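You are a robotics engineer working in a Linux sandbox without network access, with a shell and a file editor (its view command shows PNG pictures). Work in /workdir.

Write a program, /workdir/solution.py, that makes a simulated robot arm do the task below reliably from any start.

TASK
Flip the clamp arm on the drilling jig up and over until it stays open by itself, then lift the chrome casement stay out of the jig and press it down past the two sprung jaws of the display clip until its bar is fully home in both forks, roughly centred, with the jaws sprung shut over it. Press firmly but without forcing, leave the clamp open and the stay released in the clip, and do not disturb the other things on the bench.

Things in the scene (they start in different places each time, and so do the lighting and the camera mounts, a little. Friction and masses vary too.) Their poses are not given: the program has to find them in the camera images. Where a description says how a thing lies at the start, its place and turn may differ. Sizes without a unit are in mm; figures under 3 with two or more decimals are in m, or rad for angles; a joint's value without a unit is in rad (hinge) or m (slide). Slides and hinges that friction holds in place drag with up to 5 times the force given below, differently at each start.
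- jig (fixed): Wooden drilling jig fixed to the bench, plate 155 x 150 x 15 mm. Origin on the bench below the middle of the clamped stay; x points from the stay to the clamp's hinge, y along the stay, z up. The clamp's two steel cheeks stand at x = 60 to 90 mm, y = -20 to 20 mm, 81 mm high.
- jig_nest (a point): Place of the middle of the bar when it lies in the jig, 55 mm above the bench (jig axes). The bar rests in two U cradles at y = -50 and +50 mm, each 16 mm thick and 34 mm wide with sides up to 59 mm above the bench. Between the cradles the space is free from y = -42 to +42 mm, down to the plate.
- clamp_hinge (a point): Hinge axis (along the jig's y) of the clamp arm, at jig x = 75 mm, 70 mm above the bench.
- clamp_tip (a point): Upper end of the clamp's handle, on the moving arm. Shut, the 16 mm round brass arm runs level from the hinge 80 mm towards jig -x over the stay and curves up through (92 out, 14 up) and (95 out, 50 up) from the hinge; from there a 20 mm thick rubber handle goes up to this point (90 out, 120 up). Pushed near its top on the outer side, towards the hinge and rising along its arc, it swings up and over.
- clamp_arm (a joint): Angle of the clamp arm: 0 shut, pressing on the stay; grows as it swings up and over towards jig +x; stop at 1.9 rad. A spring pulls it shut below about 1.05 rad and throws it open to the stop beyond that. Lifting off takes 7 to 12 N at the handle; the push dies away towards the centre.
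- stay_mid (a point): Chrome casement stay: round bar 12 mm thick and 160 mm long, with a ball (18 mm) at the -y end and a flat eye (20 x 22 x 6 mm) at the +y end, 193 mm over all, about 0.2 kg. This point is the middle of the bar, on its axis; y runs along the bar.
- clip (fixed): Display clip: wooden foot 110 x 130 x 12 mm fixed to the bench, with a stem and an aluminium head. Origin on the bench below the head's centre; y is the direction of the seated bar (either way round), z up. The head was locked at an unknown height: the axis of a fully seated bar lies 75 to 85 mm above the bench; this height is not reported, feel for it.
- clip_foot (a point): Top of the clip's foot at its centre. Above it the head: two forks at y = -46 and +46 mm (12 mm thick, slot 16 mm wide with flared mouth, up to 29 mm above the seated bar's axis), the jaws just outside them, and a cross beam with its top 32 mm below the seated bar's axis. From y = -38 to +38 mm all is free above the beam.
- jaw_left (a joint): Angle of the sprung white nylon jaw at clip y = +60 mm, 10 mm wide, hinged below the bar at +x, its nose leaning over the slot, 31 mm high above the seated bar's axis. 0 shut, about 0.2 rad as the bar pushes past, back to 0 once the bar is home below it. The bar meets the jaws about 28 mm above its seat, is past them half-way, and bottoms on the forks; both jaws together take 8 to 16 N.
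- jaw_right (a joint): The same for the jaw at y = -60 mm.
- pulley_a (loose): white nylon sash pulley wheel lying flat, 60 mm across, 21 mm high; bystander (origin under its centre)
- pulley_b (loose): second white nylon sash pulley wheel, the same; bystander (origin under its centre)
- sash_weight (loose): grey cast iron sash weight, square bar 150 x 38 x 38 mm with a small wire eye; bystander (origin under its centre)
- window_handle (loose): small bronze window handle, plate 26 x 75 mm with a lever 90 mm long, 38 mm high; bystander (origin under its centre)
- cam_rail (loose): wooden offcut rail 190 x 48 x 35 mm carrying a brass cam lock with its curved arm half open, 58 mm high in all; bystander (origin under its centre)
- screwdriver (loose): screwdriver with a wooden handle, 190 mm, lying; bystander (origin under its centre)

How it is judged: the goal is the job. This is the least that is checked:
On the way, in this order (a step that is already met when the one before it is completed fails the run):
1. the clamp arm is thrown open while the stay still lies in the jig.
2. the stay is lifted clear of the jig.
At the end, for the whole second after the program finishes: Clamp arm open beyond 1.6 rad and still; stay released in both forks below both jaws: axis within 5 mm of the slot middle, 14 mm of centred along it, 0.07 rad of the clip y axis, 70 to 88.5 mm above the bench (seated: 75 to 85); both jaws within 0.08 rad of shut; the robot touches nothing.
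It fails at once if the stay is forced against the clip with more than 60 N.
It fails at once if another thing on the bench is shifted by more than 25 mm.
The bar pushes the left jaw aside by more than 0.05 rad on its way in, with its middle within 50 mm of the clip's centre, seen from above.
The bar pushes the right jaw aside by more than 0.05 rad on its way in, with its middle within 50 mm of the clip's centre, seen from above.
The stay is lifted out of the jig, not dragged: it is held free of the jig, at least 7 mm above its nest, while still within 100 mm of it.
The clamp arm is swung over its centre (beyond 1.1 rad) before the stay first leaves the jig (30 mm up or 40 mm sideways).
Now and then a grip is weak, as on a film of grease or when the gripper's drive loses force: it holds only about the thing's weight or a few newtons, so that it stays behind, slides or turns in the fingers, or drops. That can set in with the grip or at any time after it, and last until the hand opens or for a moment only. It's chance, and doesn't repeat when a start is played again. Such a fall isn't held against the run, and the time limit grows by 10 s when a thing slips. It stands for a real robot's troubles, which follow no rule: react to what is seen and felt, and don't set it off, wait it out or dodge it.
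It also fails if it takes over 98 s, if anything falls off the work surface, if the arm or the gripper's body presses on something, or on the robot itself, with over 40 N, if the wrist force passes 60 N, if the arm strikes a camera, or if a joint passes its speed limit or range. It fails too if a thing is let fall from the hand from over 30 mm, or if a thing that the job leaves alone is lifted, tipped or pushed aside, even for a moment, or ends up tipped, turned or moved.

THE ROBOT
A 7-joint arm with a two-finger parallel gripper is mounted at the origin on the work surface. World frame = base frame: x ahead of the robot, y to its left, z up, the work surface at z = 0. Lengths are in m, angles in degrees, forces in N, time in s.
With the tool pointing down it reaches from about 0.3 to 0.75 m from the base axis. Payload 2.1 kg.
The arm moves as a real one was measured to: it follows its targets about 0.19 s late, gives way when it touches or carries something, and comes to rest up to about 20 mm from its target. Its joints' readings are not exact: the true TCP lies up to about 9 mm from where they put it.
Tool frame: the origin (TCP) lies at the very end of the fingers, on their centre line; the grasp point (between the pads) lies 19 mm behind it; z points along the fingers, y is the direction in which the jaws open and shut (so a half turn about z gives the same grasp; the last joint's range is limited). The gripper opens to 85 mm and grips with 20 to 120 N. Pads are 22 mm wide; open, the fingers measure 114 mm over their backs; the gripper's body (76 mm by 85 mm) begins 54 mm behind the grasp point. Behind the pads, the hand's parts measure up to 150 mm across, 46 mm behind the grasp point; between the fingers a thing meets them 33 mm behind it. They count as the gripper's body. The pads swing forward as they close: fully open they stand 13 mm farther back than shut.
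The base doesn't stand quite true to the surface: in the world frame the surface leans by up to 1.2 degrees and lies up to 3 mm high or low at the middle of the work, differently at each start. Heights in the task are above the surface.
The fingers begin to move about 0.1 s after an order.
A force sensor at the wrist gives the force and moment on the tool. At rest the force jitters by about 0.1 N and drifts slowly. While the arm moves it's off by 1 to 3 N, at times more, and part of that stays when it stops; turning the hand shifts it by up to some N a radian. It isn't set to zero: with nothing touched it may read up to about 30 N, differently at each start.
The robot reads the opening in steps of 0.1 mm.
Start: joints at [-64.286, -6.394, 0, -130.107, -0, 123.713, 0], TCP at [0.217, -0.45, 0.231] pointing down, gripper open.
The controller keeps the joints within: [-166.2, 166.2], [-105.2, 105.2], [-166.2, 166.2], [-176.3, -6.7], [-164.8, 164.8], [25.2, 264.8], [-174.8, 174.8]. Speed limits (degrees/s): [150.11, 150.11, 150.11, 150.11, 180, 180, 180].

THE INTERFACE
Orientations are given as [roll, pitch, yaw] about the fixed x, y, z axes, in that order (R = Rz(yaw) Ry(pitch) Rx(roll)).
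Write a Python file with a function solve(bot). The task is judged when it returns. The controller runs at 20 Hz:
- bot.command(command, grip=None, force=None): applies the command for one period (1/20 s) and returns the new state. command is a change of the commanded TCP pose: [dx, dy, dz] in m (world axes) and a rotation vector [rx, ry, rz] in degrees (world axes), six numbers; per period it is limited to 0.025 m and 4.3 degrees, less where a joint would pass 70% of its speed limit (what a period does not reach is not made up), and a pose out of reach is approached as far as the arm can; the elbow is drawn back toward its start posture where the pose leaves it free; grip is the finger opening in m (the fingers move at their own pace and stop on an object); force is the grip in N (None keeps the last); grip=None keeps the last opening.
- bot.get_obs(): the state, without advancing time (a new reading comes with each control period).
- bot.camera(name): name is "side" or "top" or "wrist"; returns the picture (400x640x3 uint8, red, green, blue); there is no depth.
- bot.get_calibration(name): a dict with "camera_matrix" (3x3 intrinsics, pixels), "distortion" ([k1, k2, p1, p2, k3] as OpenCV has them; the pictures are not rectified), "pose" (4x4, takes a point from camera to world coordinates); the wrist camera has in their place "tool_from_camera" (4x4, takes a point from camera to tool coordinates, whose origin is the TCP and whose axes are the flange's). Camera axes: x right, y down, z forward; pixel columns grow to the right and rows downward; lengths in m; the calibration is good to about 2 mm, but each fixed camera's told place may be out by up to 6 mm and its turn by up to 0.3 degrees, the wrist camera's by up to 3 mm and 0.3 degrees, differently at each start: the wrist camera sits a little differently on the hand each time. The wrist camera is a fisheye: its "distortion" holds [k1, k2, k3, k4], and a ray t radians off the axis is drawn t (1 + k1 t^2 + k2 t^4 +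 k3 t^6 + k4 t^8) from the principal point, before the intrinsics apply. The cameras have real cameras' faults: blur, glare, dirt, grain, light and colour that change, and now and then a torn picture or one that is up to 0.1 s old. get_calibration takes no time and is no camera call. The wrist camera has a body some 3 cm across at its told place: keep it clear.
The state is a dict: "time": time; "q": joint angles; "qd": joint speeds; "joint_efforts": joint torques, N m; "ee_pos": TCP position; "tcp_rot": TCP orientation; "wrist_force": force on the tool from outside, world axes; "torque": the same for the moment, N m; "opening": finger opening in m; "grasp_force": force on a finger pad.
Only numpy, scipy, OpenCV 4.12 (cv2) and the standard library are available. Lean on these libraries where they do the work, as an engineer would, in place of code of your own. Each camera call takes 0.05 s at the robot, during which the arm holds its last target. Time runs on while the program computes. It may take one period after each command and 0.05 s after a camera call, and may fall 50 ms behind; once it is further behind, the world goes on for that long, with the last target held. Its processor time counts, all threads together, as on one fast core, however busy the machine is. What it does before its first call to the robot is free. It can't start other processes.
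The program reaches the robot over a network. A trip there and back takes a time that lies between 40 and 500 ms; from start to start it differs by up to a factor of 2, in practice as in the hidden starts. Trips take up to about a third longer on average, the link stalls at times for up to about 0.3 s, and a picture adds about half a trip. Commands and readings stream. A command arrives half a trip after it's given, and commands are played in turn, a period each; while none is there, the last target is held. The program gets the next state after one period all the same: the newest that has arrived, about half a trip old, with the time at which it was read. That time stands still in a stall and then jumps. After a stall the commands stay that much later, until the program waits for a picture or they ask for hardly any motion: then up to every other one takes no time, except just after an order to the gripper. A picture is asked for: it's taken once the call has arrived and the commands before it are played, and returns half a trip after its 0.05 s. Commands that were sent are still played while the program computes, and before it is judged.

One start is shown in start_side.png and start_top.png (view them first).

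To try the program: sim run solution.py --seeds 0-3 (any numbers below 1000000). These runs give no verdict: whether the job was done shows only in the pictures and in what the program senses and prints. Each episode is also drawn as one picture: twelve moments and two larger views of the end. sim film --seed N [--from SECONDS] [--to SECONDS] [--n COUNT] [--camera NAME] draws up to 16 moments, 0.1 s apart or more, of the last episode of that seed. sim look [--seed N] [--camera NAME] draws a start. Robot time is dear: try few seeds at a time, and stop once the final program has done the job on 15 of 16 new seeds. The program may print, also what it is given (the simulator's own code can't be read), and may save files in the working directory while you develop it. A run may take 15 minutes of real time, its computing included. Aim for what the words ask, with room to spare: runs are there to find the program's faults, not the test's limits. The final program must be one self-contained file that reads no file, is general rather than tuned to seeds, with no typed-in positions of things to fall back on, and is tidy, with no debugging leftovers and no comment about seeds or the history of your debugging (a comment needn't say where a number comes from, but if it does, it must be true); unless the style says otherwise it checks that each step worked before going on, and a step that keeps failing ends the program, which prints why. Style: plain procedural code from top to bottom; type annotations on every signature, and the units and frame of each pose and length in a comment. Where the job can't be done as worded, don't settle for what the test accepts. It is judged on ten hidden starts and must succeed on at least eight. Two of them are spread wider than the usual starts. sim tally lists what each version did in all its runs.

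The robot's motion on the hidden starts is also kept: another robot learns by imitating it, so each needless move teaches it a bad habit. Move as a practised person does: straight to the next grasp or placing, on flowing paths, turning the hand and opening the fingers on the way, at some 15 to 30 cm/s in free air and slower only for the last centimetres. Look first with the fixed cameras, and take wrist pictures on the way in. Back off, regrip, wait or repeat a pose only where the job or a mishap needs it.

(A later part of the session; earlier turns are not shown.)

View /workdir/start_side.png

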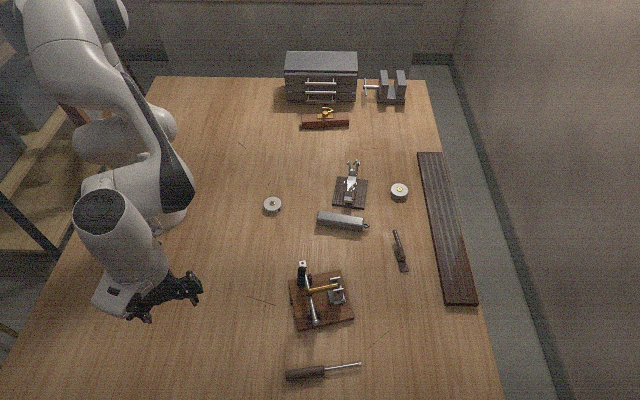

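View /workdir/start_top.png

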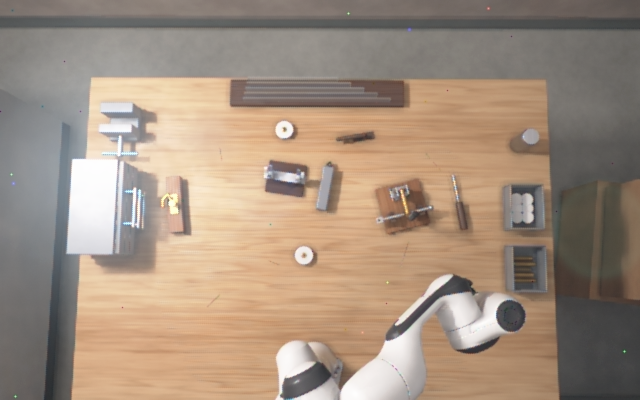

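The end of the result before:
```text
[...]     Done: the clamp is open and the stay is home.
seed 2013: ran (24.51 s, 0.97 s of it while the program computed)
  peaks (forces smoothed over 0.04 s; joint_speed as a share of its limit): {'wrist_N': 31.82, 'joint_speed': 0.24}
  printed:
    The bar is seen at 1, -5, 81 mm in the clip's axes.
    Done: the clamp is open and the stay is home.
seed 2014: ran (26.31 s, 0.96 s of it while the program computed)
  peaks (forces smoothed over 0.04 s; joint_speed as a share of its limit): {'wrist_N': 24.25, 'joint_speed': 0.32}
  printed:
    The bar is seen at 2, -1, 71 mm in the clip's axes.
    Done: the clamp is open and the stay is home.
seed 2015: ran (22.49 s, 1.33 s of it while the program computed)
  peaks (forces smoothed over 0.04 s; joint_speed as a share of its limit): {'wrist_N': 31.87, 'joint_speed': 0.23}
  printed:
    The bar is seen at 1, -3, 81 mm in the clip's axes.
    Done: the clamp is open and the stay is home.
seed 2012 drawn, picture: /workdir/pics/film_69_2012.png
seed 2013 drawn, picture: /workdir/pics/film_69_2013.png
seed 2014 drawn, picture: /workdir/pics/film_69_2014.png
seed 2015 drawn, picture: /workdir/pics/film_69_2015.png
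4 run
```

```bash
cd /workdir && ls pics | grep -E '_20(0|1)[0-9]' ; python3 - <<'E'
import cv2,glob,numpy as np
fs=sorted(glob.glob('pics/film_*_20[01][0-9].png'),key=lambda f:f[-8:])
print(len(fs), cv2.imread(fs[0]).shape)
for k in range(2):
    T=[]
    for f in fs[k*8:k*8+8]:
        im=cv2.imread(f); c=im[675:].copy()
        cv2.putText(c,f[-8:-4],(10,60),0,1.2,(0,0,255),3)
        T.append(cv2.resize(c,None,fx=.8,fy=.8,interpolation=cv2.INTER_AREA))
    cv2.imwrite(f'end_{k}.png',np.vstack([np.hstack(T[i:i+2]) for i in range(0,8,2)]))
E
sim tally; ls -l solution.py
```

View /workdir/end_0.png

View /workdir/end_1.png

```text
film_57_2000.png
film_57_2001.png
film_57_2002.png
film_57_2003.png
film_61_2004.png
film_61_2005.png
film_61_2006.png
film_61_2007.png
film_65_2008.png
film_65_2009.png
film_65_2010.png
film_65_2011.png
film_69_2012.png
film_69_2013.png
film_69_2014.png
film_69_2015.png
16 (1125, 1200, 3)
versions 1-11: 40 runs
version 12, dev.py: 2 runs, on seeds 13,15; peak wrist force 23 N, highest fall 119 mm, largest shift of a thing to be left alone 31 mm
version 13, dev.py: 1 runs, on seeds 14; peak wrist force 31 N, highest fall 81 mm, largest shift of a thing to be left alone 0 mm
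version 14, dev.py: 1 runs, on seeds 16; peak wrist force 22 N, highest fall 0 mm, largest shift of a thing to be left alone 0 mm
version 15, dev.py: 1 runs, on seeds 17; peak wrist force 22 N, highest fall 0 mm, largest shift of a thing to be left alone 0 mm
version 16, dev.py: 1 runs, on seeds 13; peak wrist force 28 N, highest fall 105 mm, largest shift of a thing to be left alone 0 mm
version 17, dev.py: 1 runs, on seeds 10; peak wrist force 21 N, highest fall 109 mm, largest shift of a thing to be left alone 0 mm
version 18, dev.py: 2 runs, on seeds 128,171; peak wrist force 30 N, highest fall 0 mm, largest shift of a thing to be left alone 0 mm
version 19, dev.py: 1 runs, on seeds 10; peak wrist force 23 N, highest fall 109 mm, largest shift of a thing to be left alone 0 mm
version 20, dev.py: 1 runs, on seeds 12; peak wrist force 29 N, highest fall 0 mm, largest shift of a thing to be left alone 0 mm
version 21, dev.py: 1 runs, on seeds 3; peak wrist force 32 N, highest fall 0 mm, largest shift of a thing to be left alone 0 mm
version 22, dev.py: 1 runs, on seeds 6; peak wrist force 25 N, highest fall 0 mm, largest shift of a thing to be left alone 0 mm
version 23, solution.py as it stands: 16 runs, on seeds 2000-2015; peak wrist force 34 N, highest fall 0 mm, largest shift of a thing to be left alone 0 mm
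-rw-r--r-- 1 agent agent 33982 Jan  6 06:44 solution.py
```

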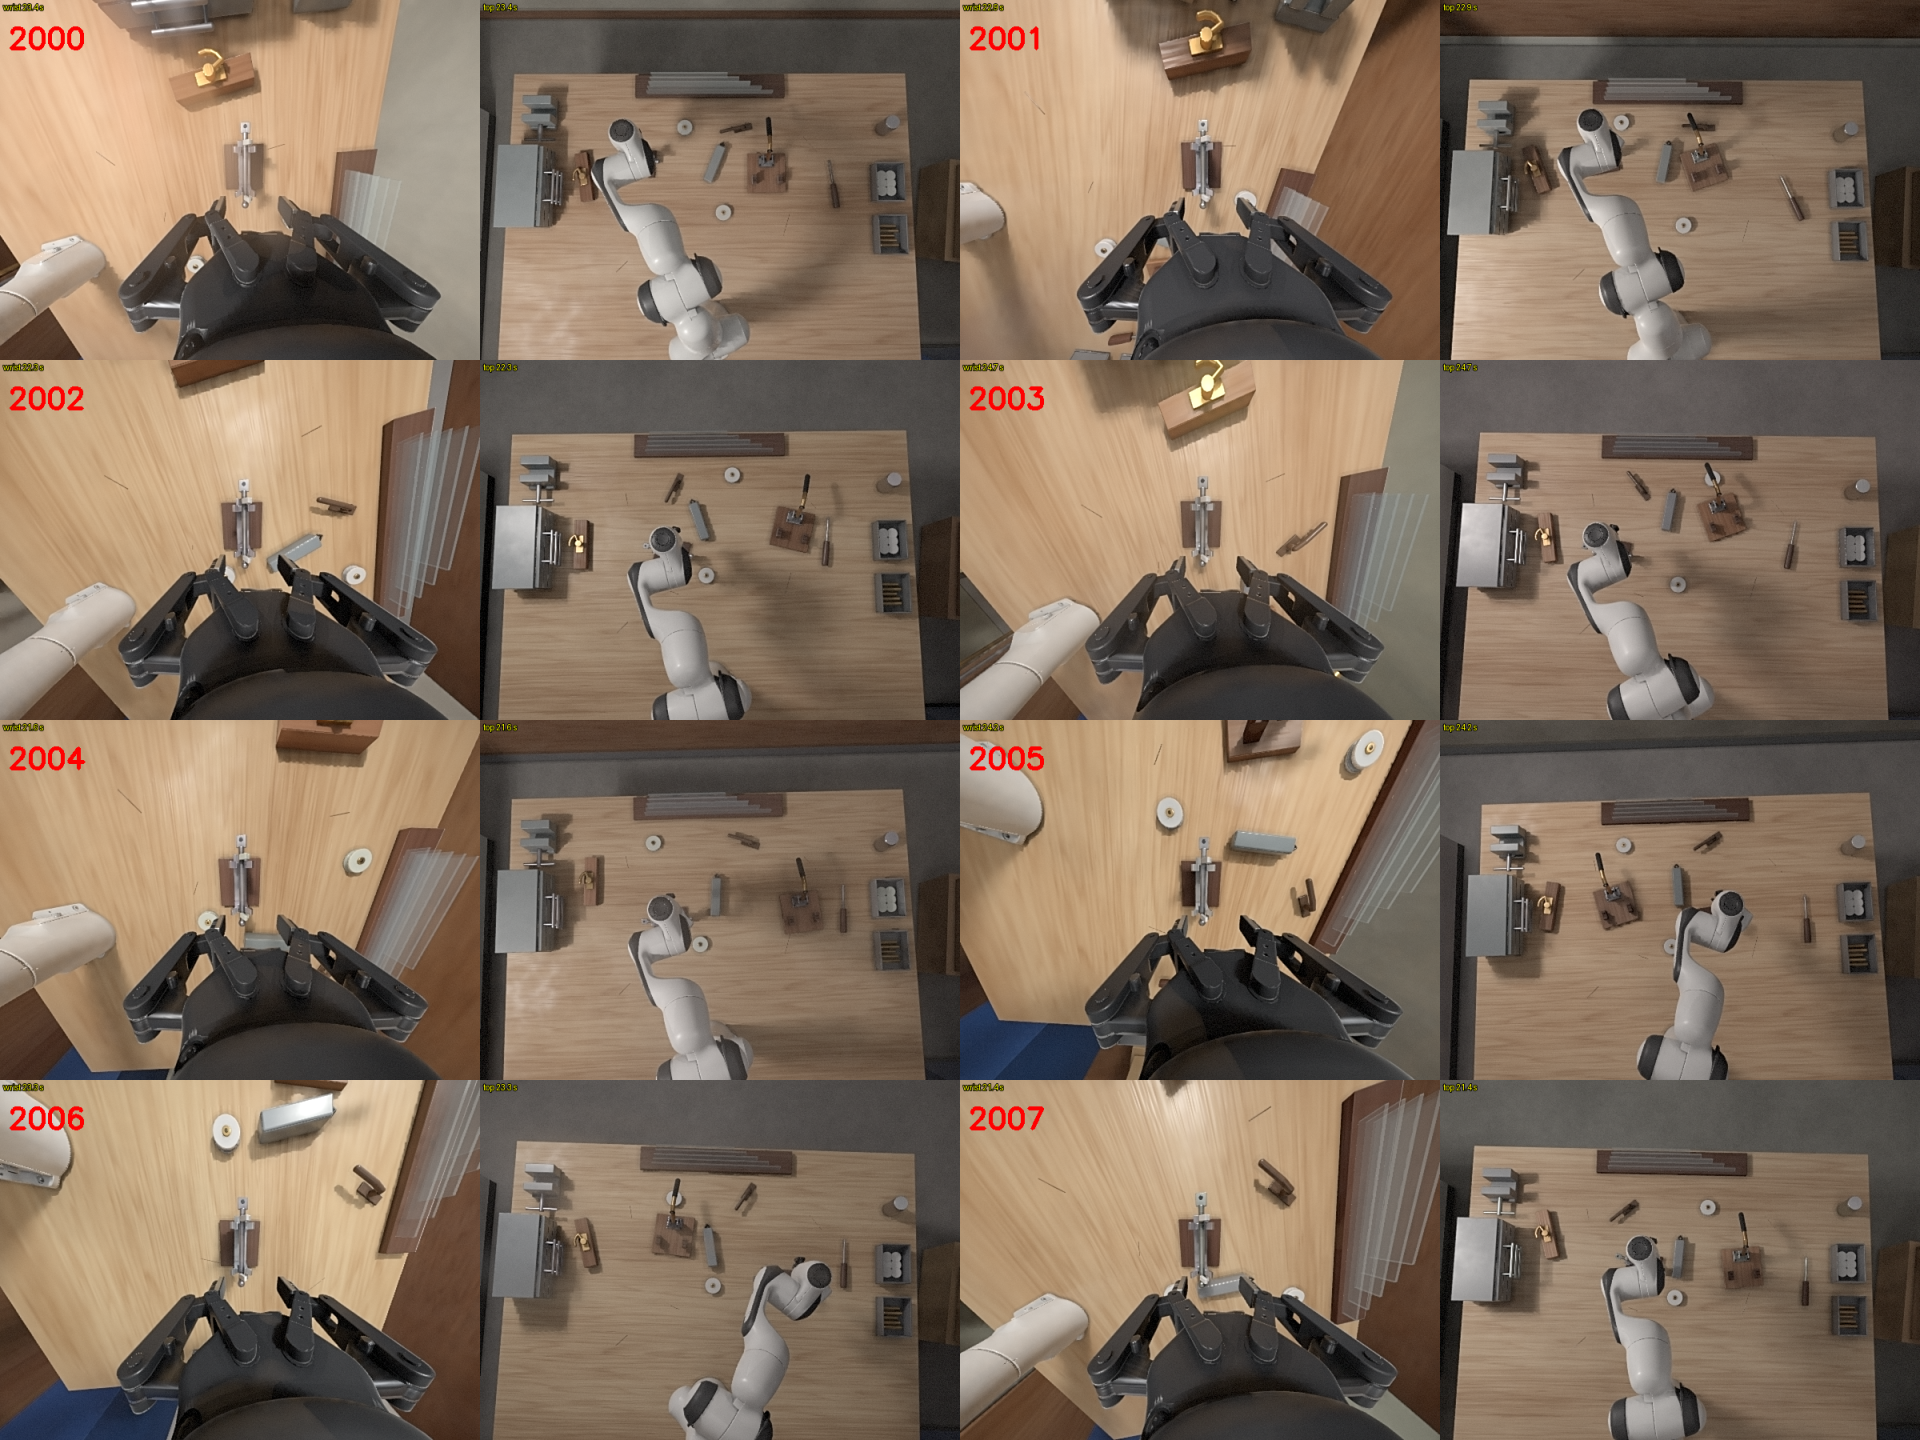

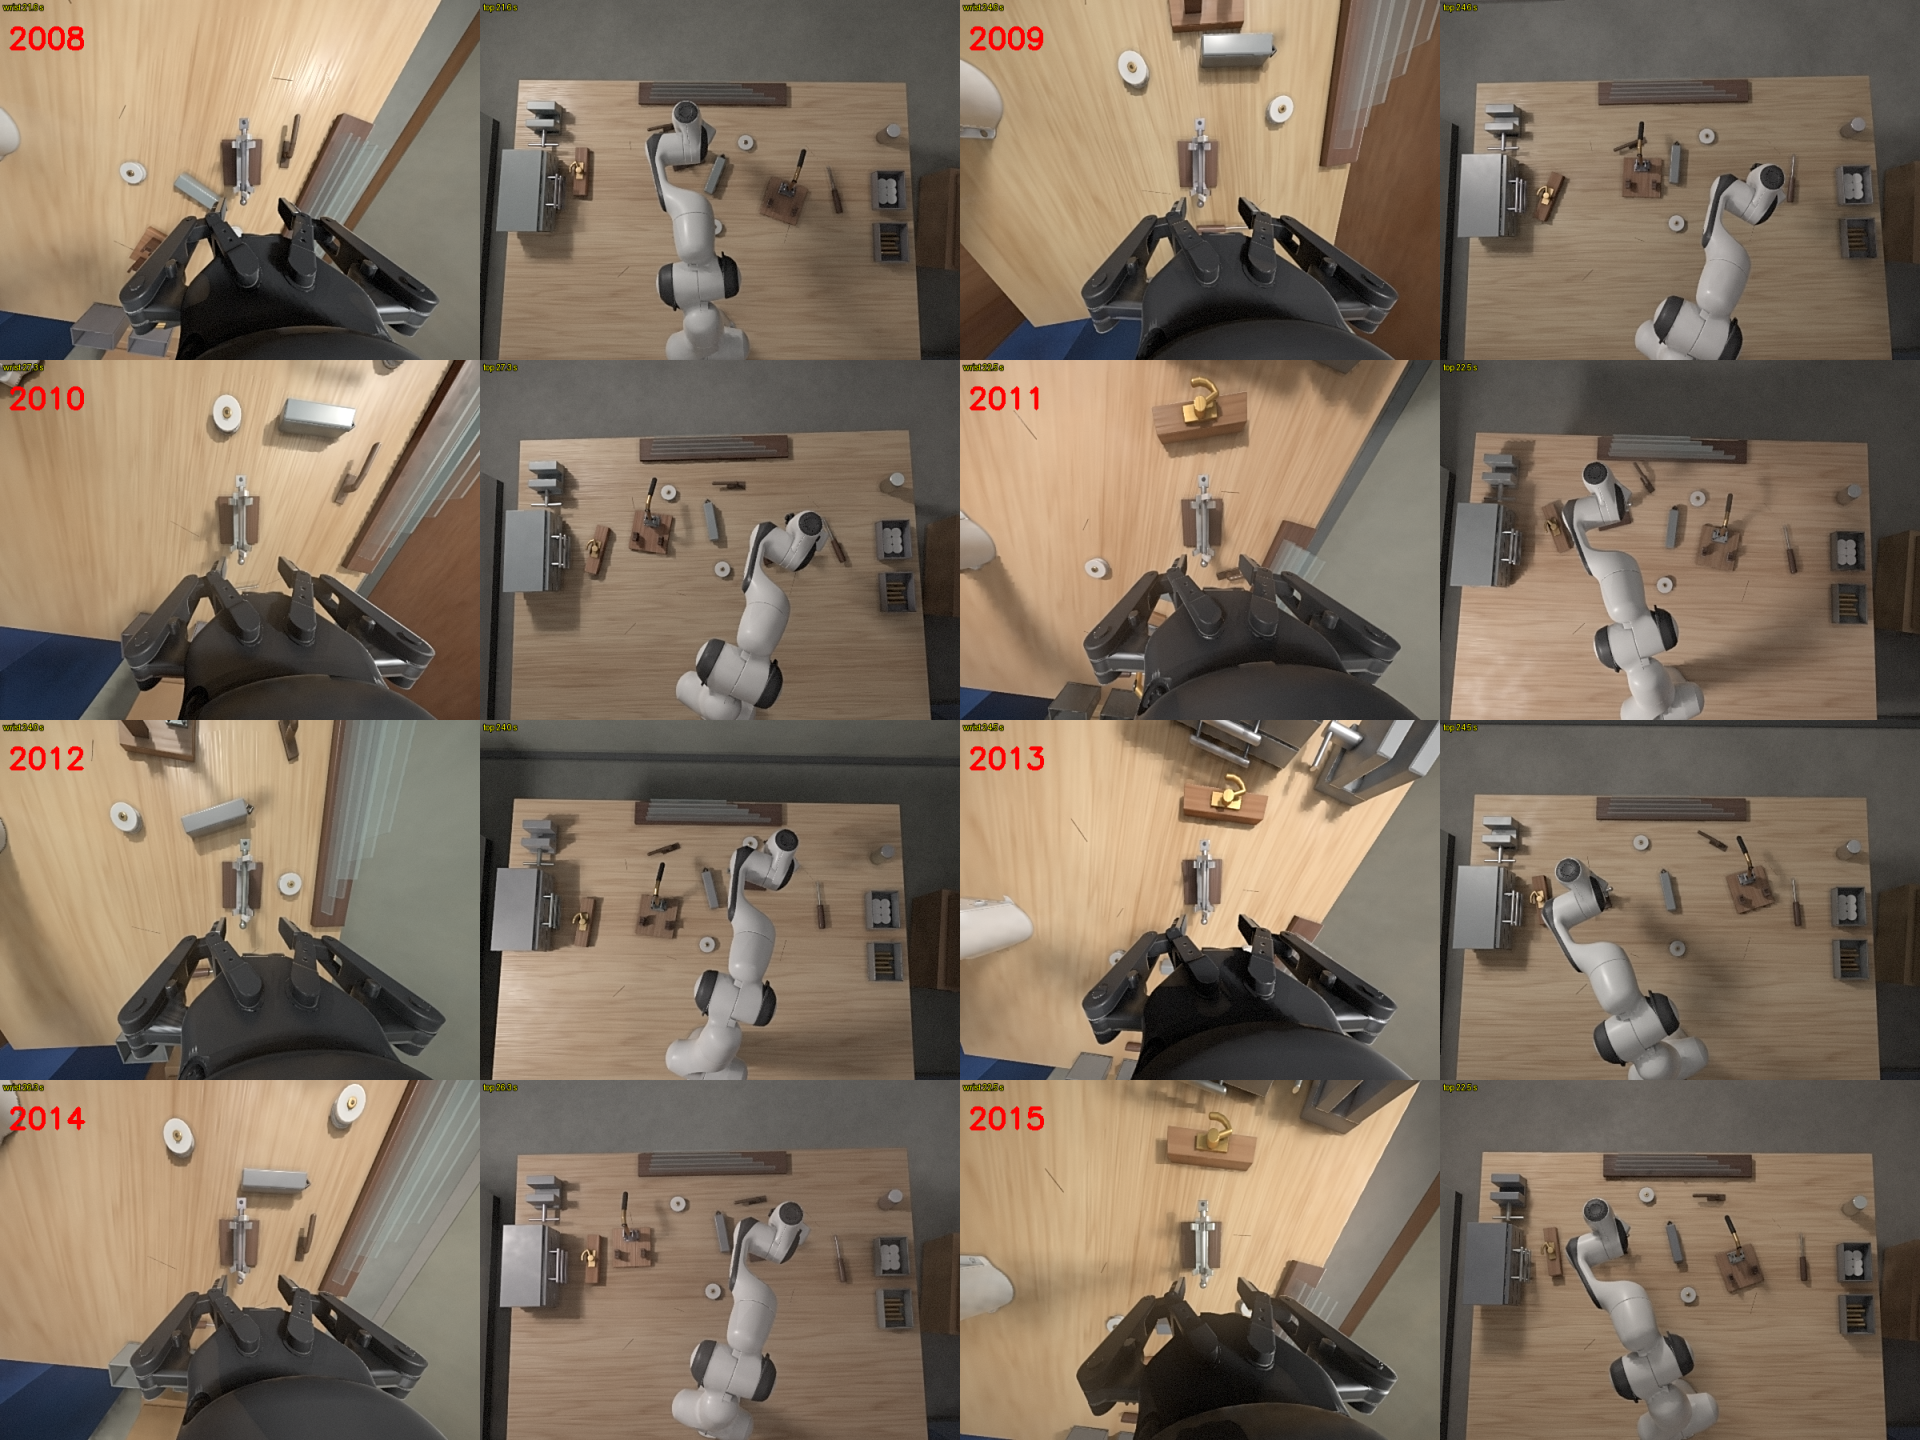

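```bash
cd /workdir && python3 - <<'E'
import cv2,glob,numpy as np
fs=sorted(glob.glob('pics/film_*_20[01][0-9].png'),key=lambda f:f[-8:])
T=[]
for f in fs:
    c=cv2.resize(cv2.imread(f)[815:945,270:335],None,fx=3.6,fy=3.6,interpolation=cv2.INTER_CUBIC)
    cv2.putText(c,f[-8:-4],(4,22),0,.7,(0,0,255),2); T.append(c)
cv2.imwrite('end_z.png',np.vstack([np.hstack(T[:8]),np.hstack(T[8:])]))
E
ls -ltr pics | grep -E '_(13|15)\.png'; sim tally --help 2>&1 | head
```

View /workdir/end_z.png

```text
-rw-r--r-- 1 agent agent 1867006 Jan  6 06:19 film_36_13.png
-rw-r--r-- 1 agent agent 1813180 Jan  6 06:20 film_37_15.png
-rw-r--r-- 1 agent agent 1849890 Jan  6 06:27 film_41_13.png
-rw-r--r-- 1 agent agent  260298 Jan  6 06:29 look_13.png
-rw-r--r-- 1 agent agent  263268 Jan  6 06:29 look_15.png
usage: sim tally [-h] [program]

positional arguments:
  program

options:
  -h, --help  show this help message and exit
```

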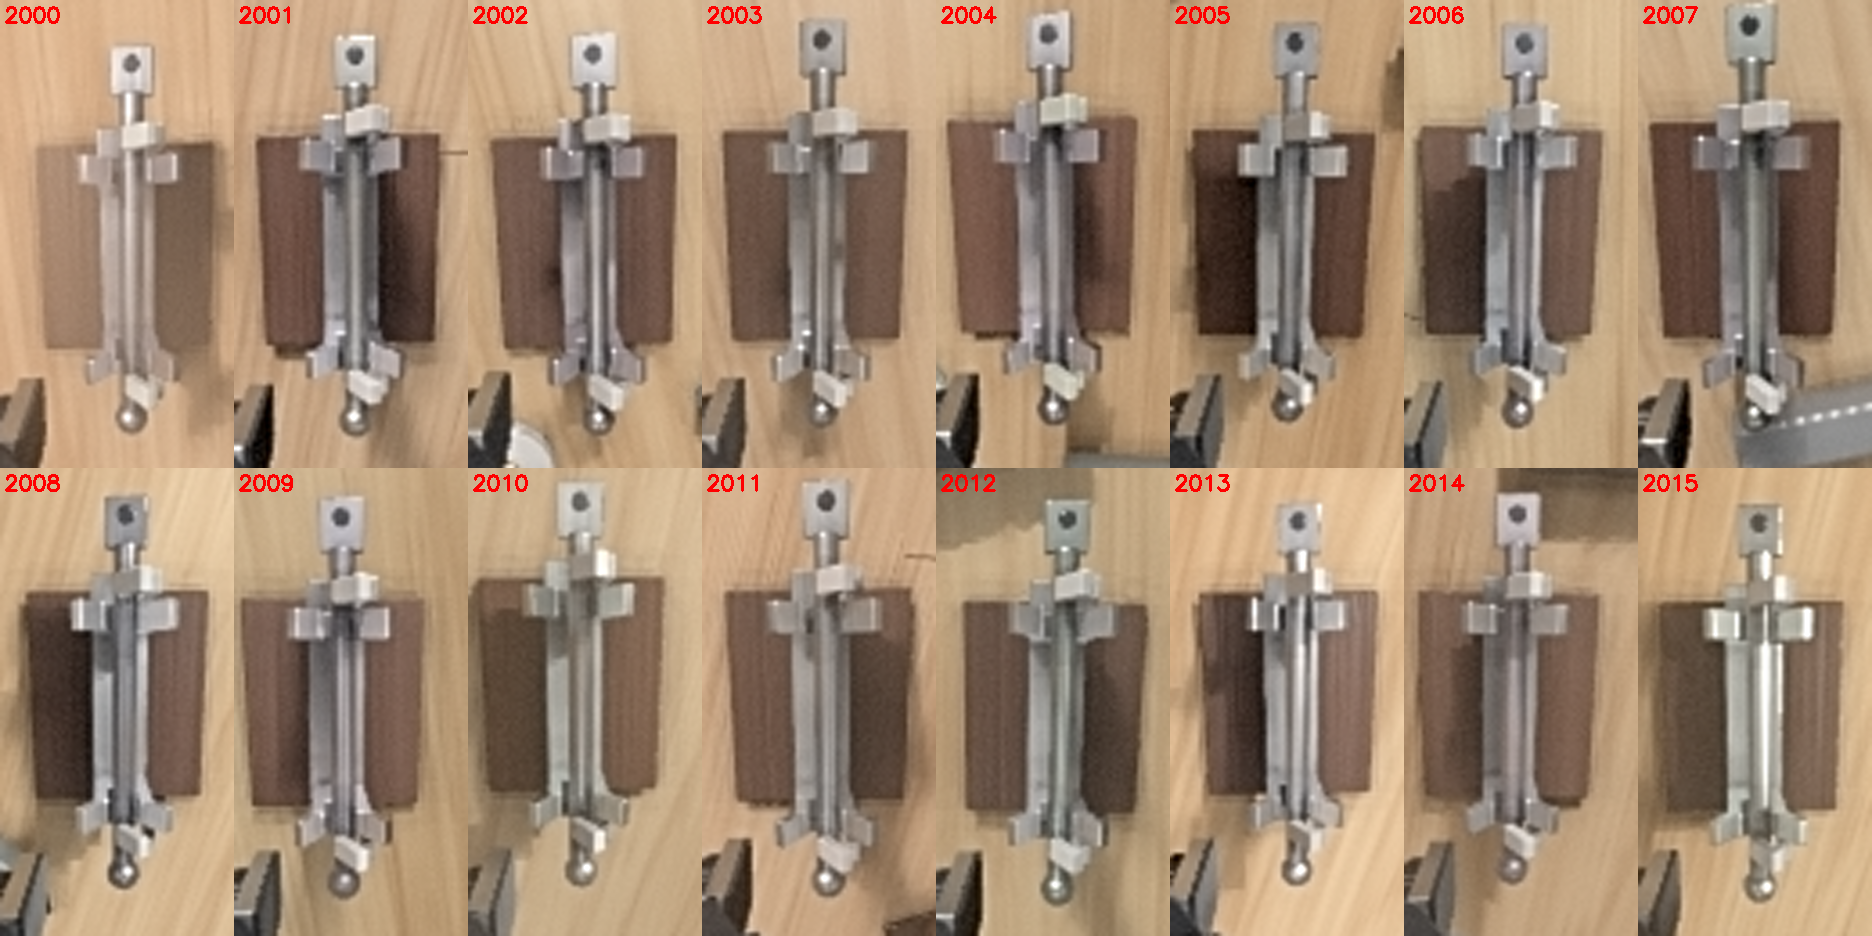

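View /workdir/pics/film_36_13.png

View /workdir/pics/film_37_15.png

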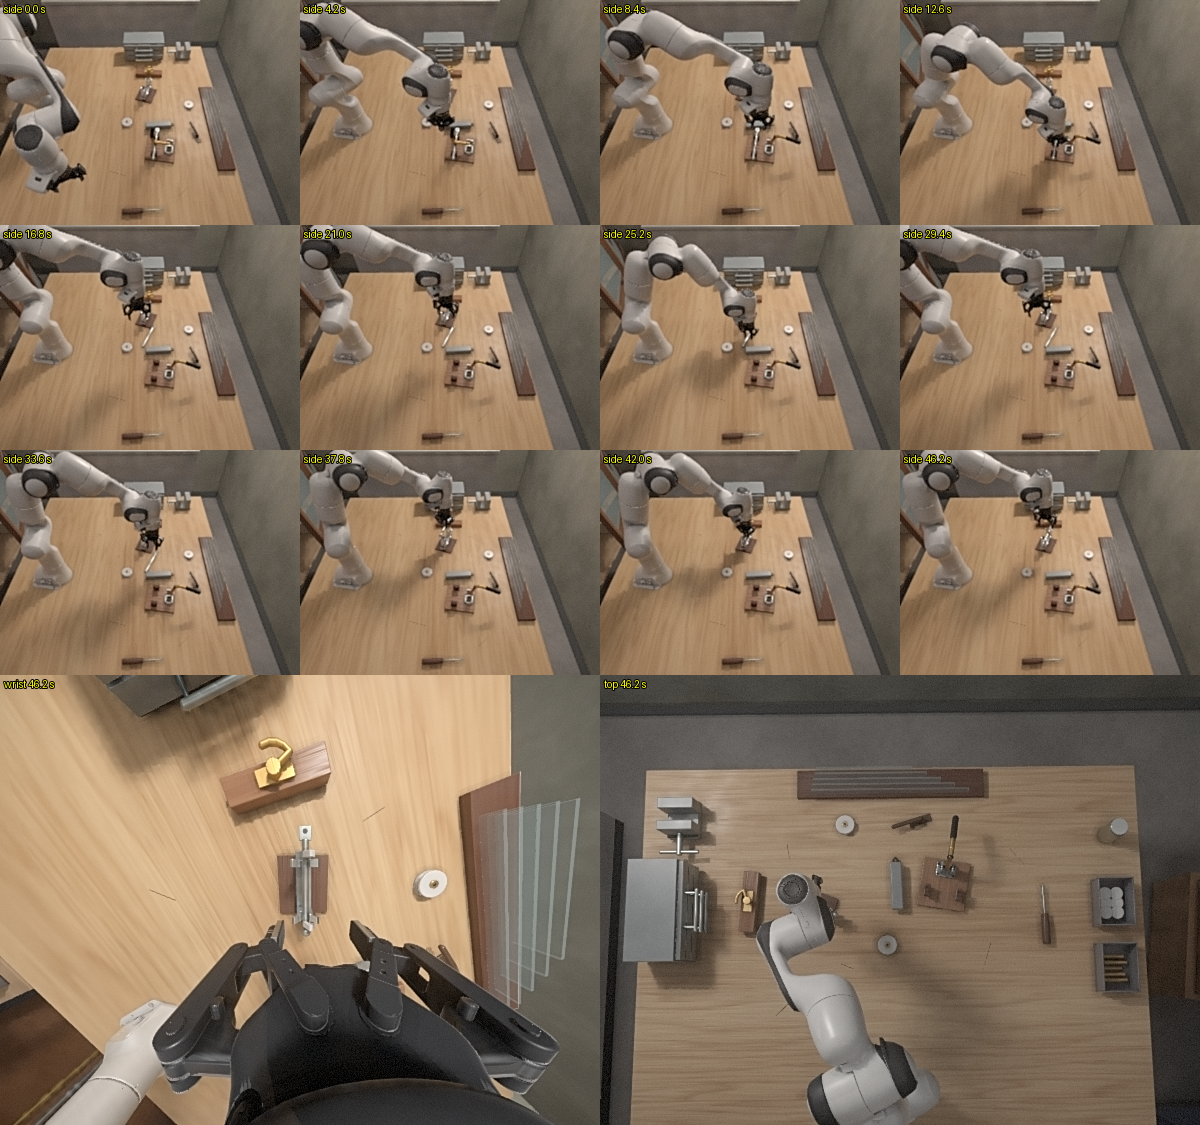

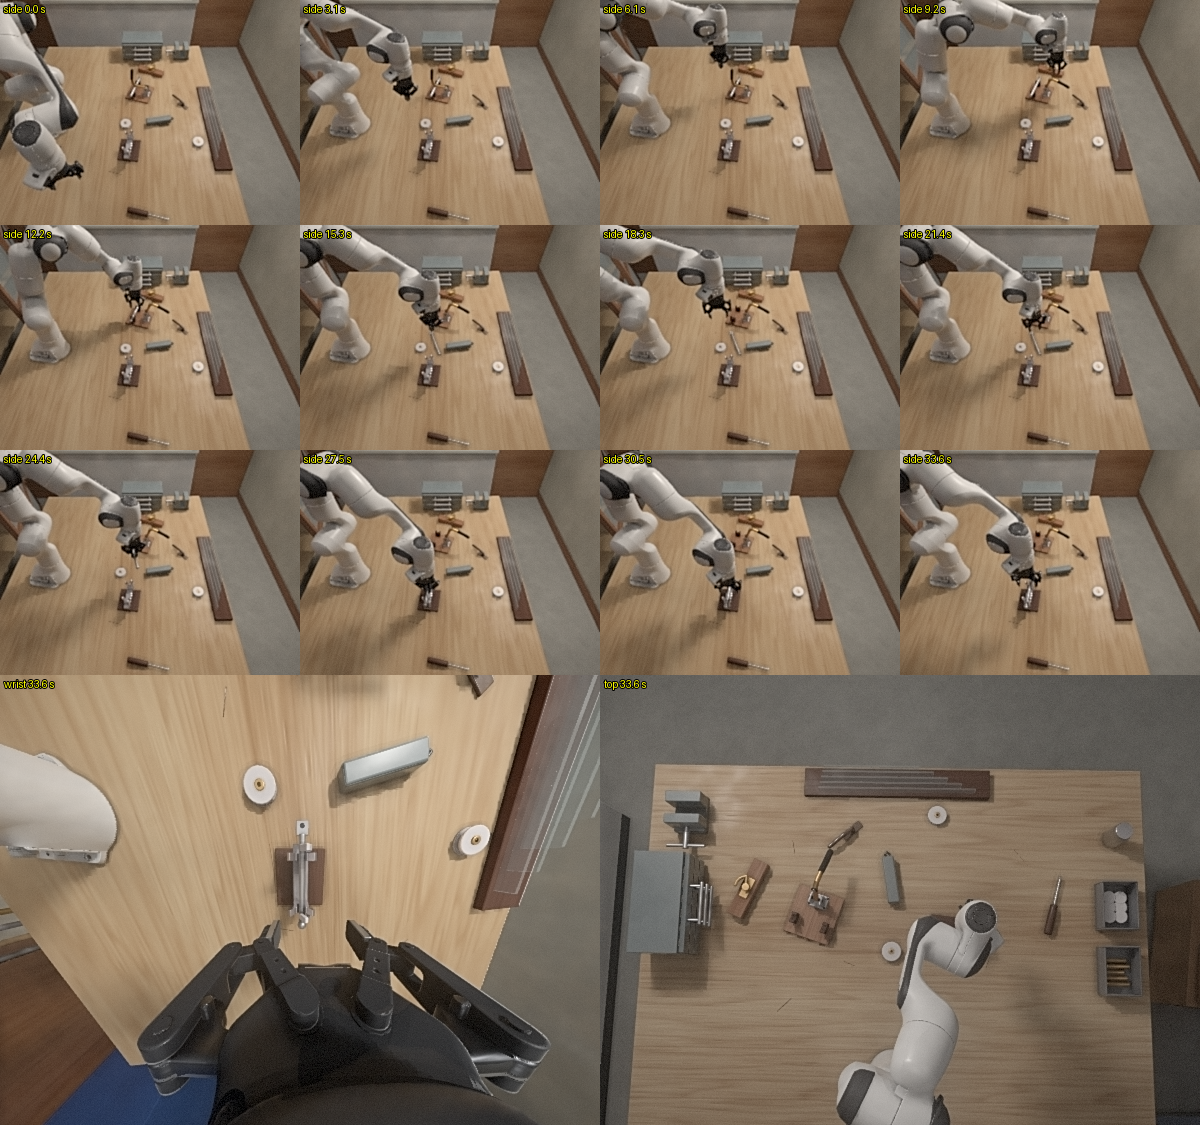

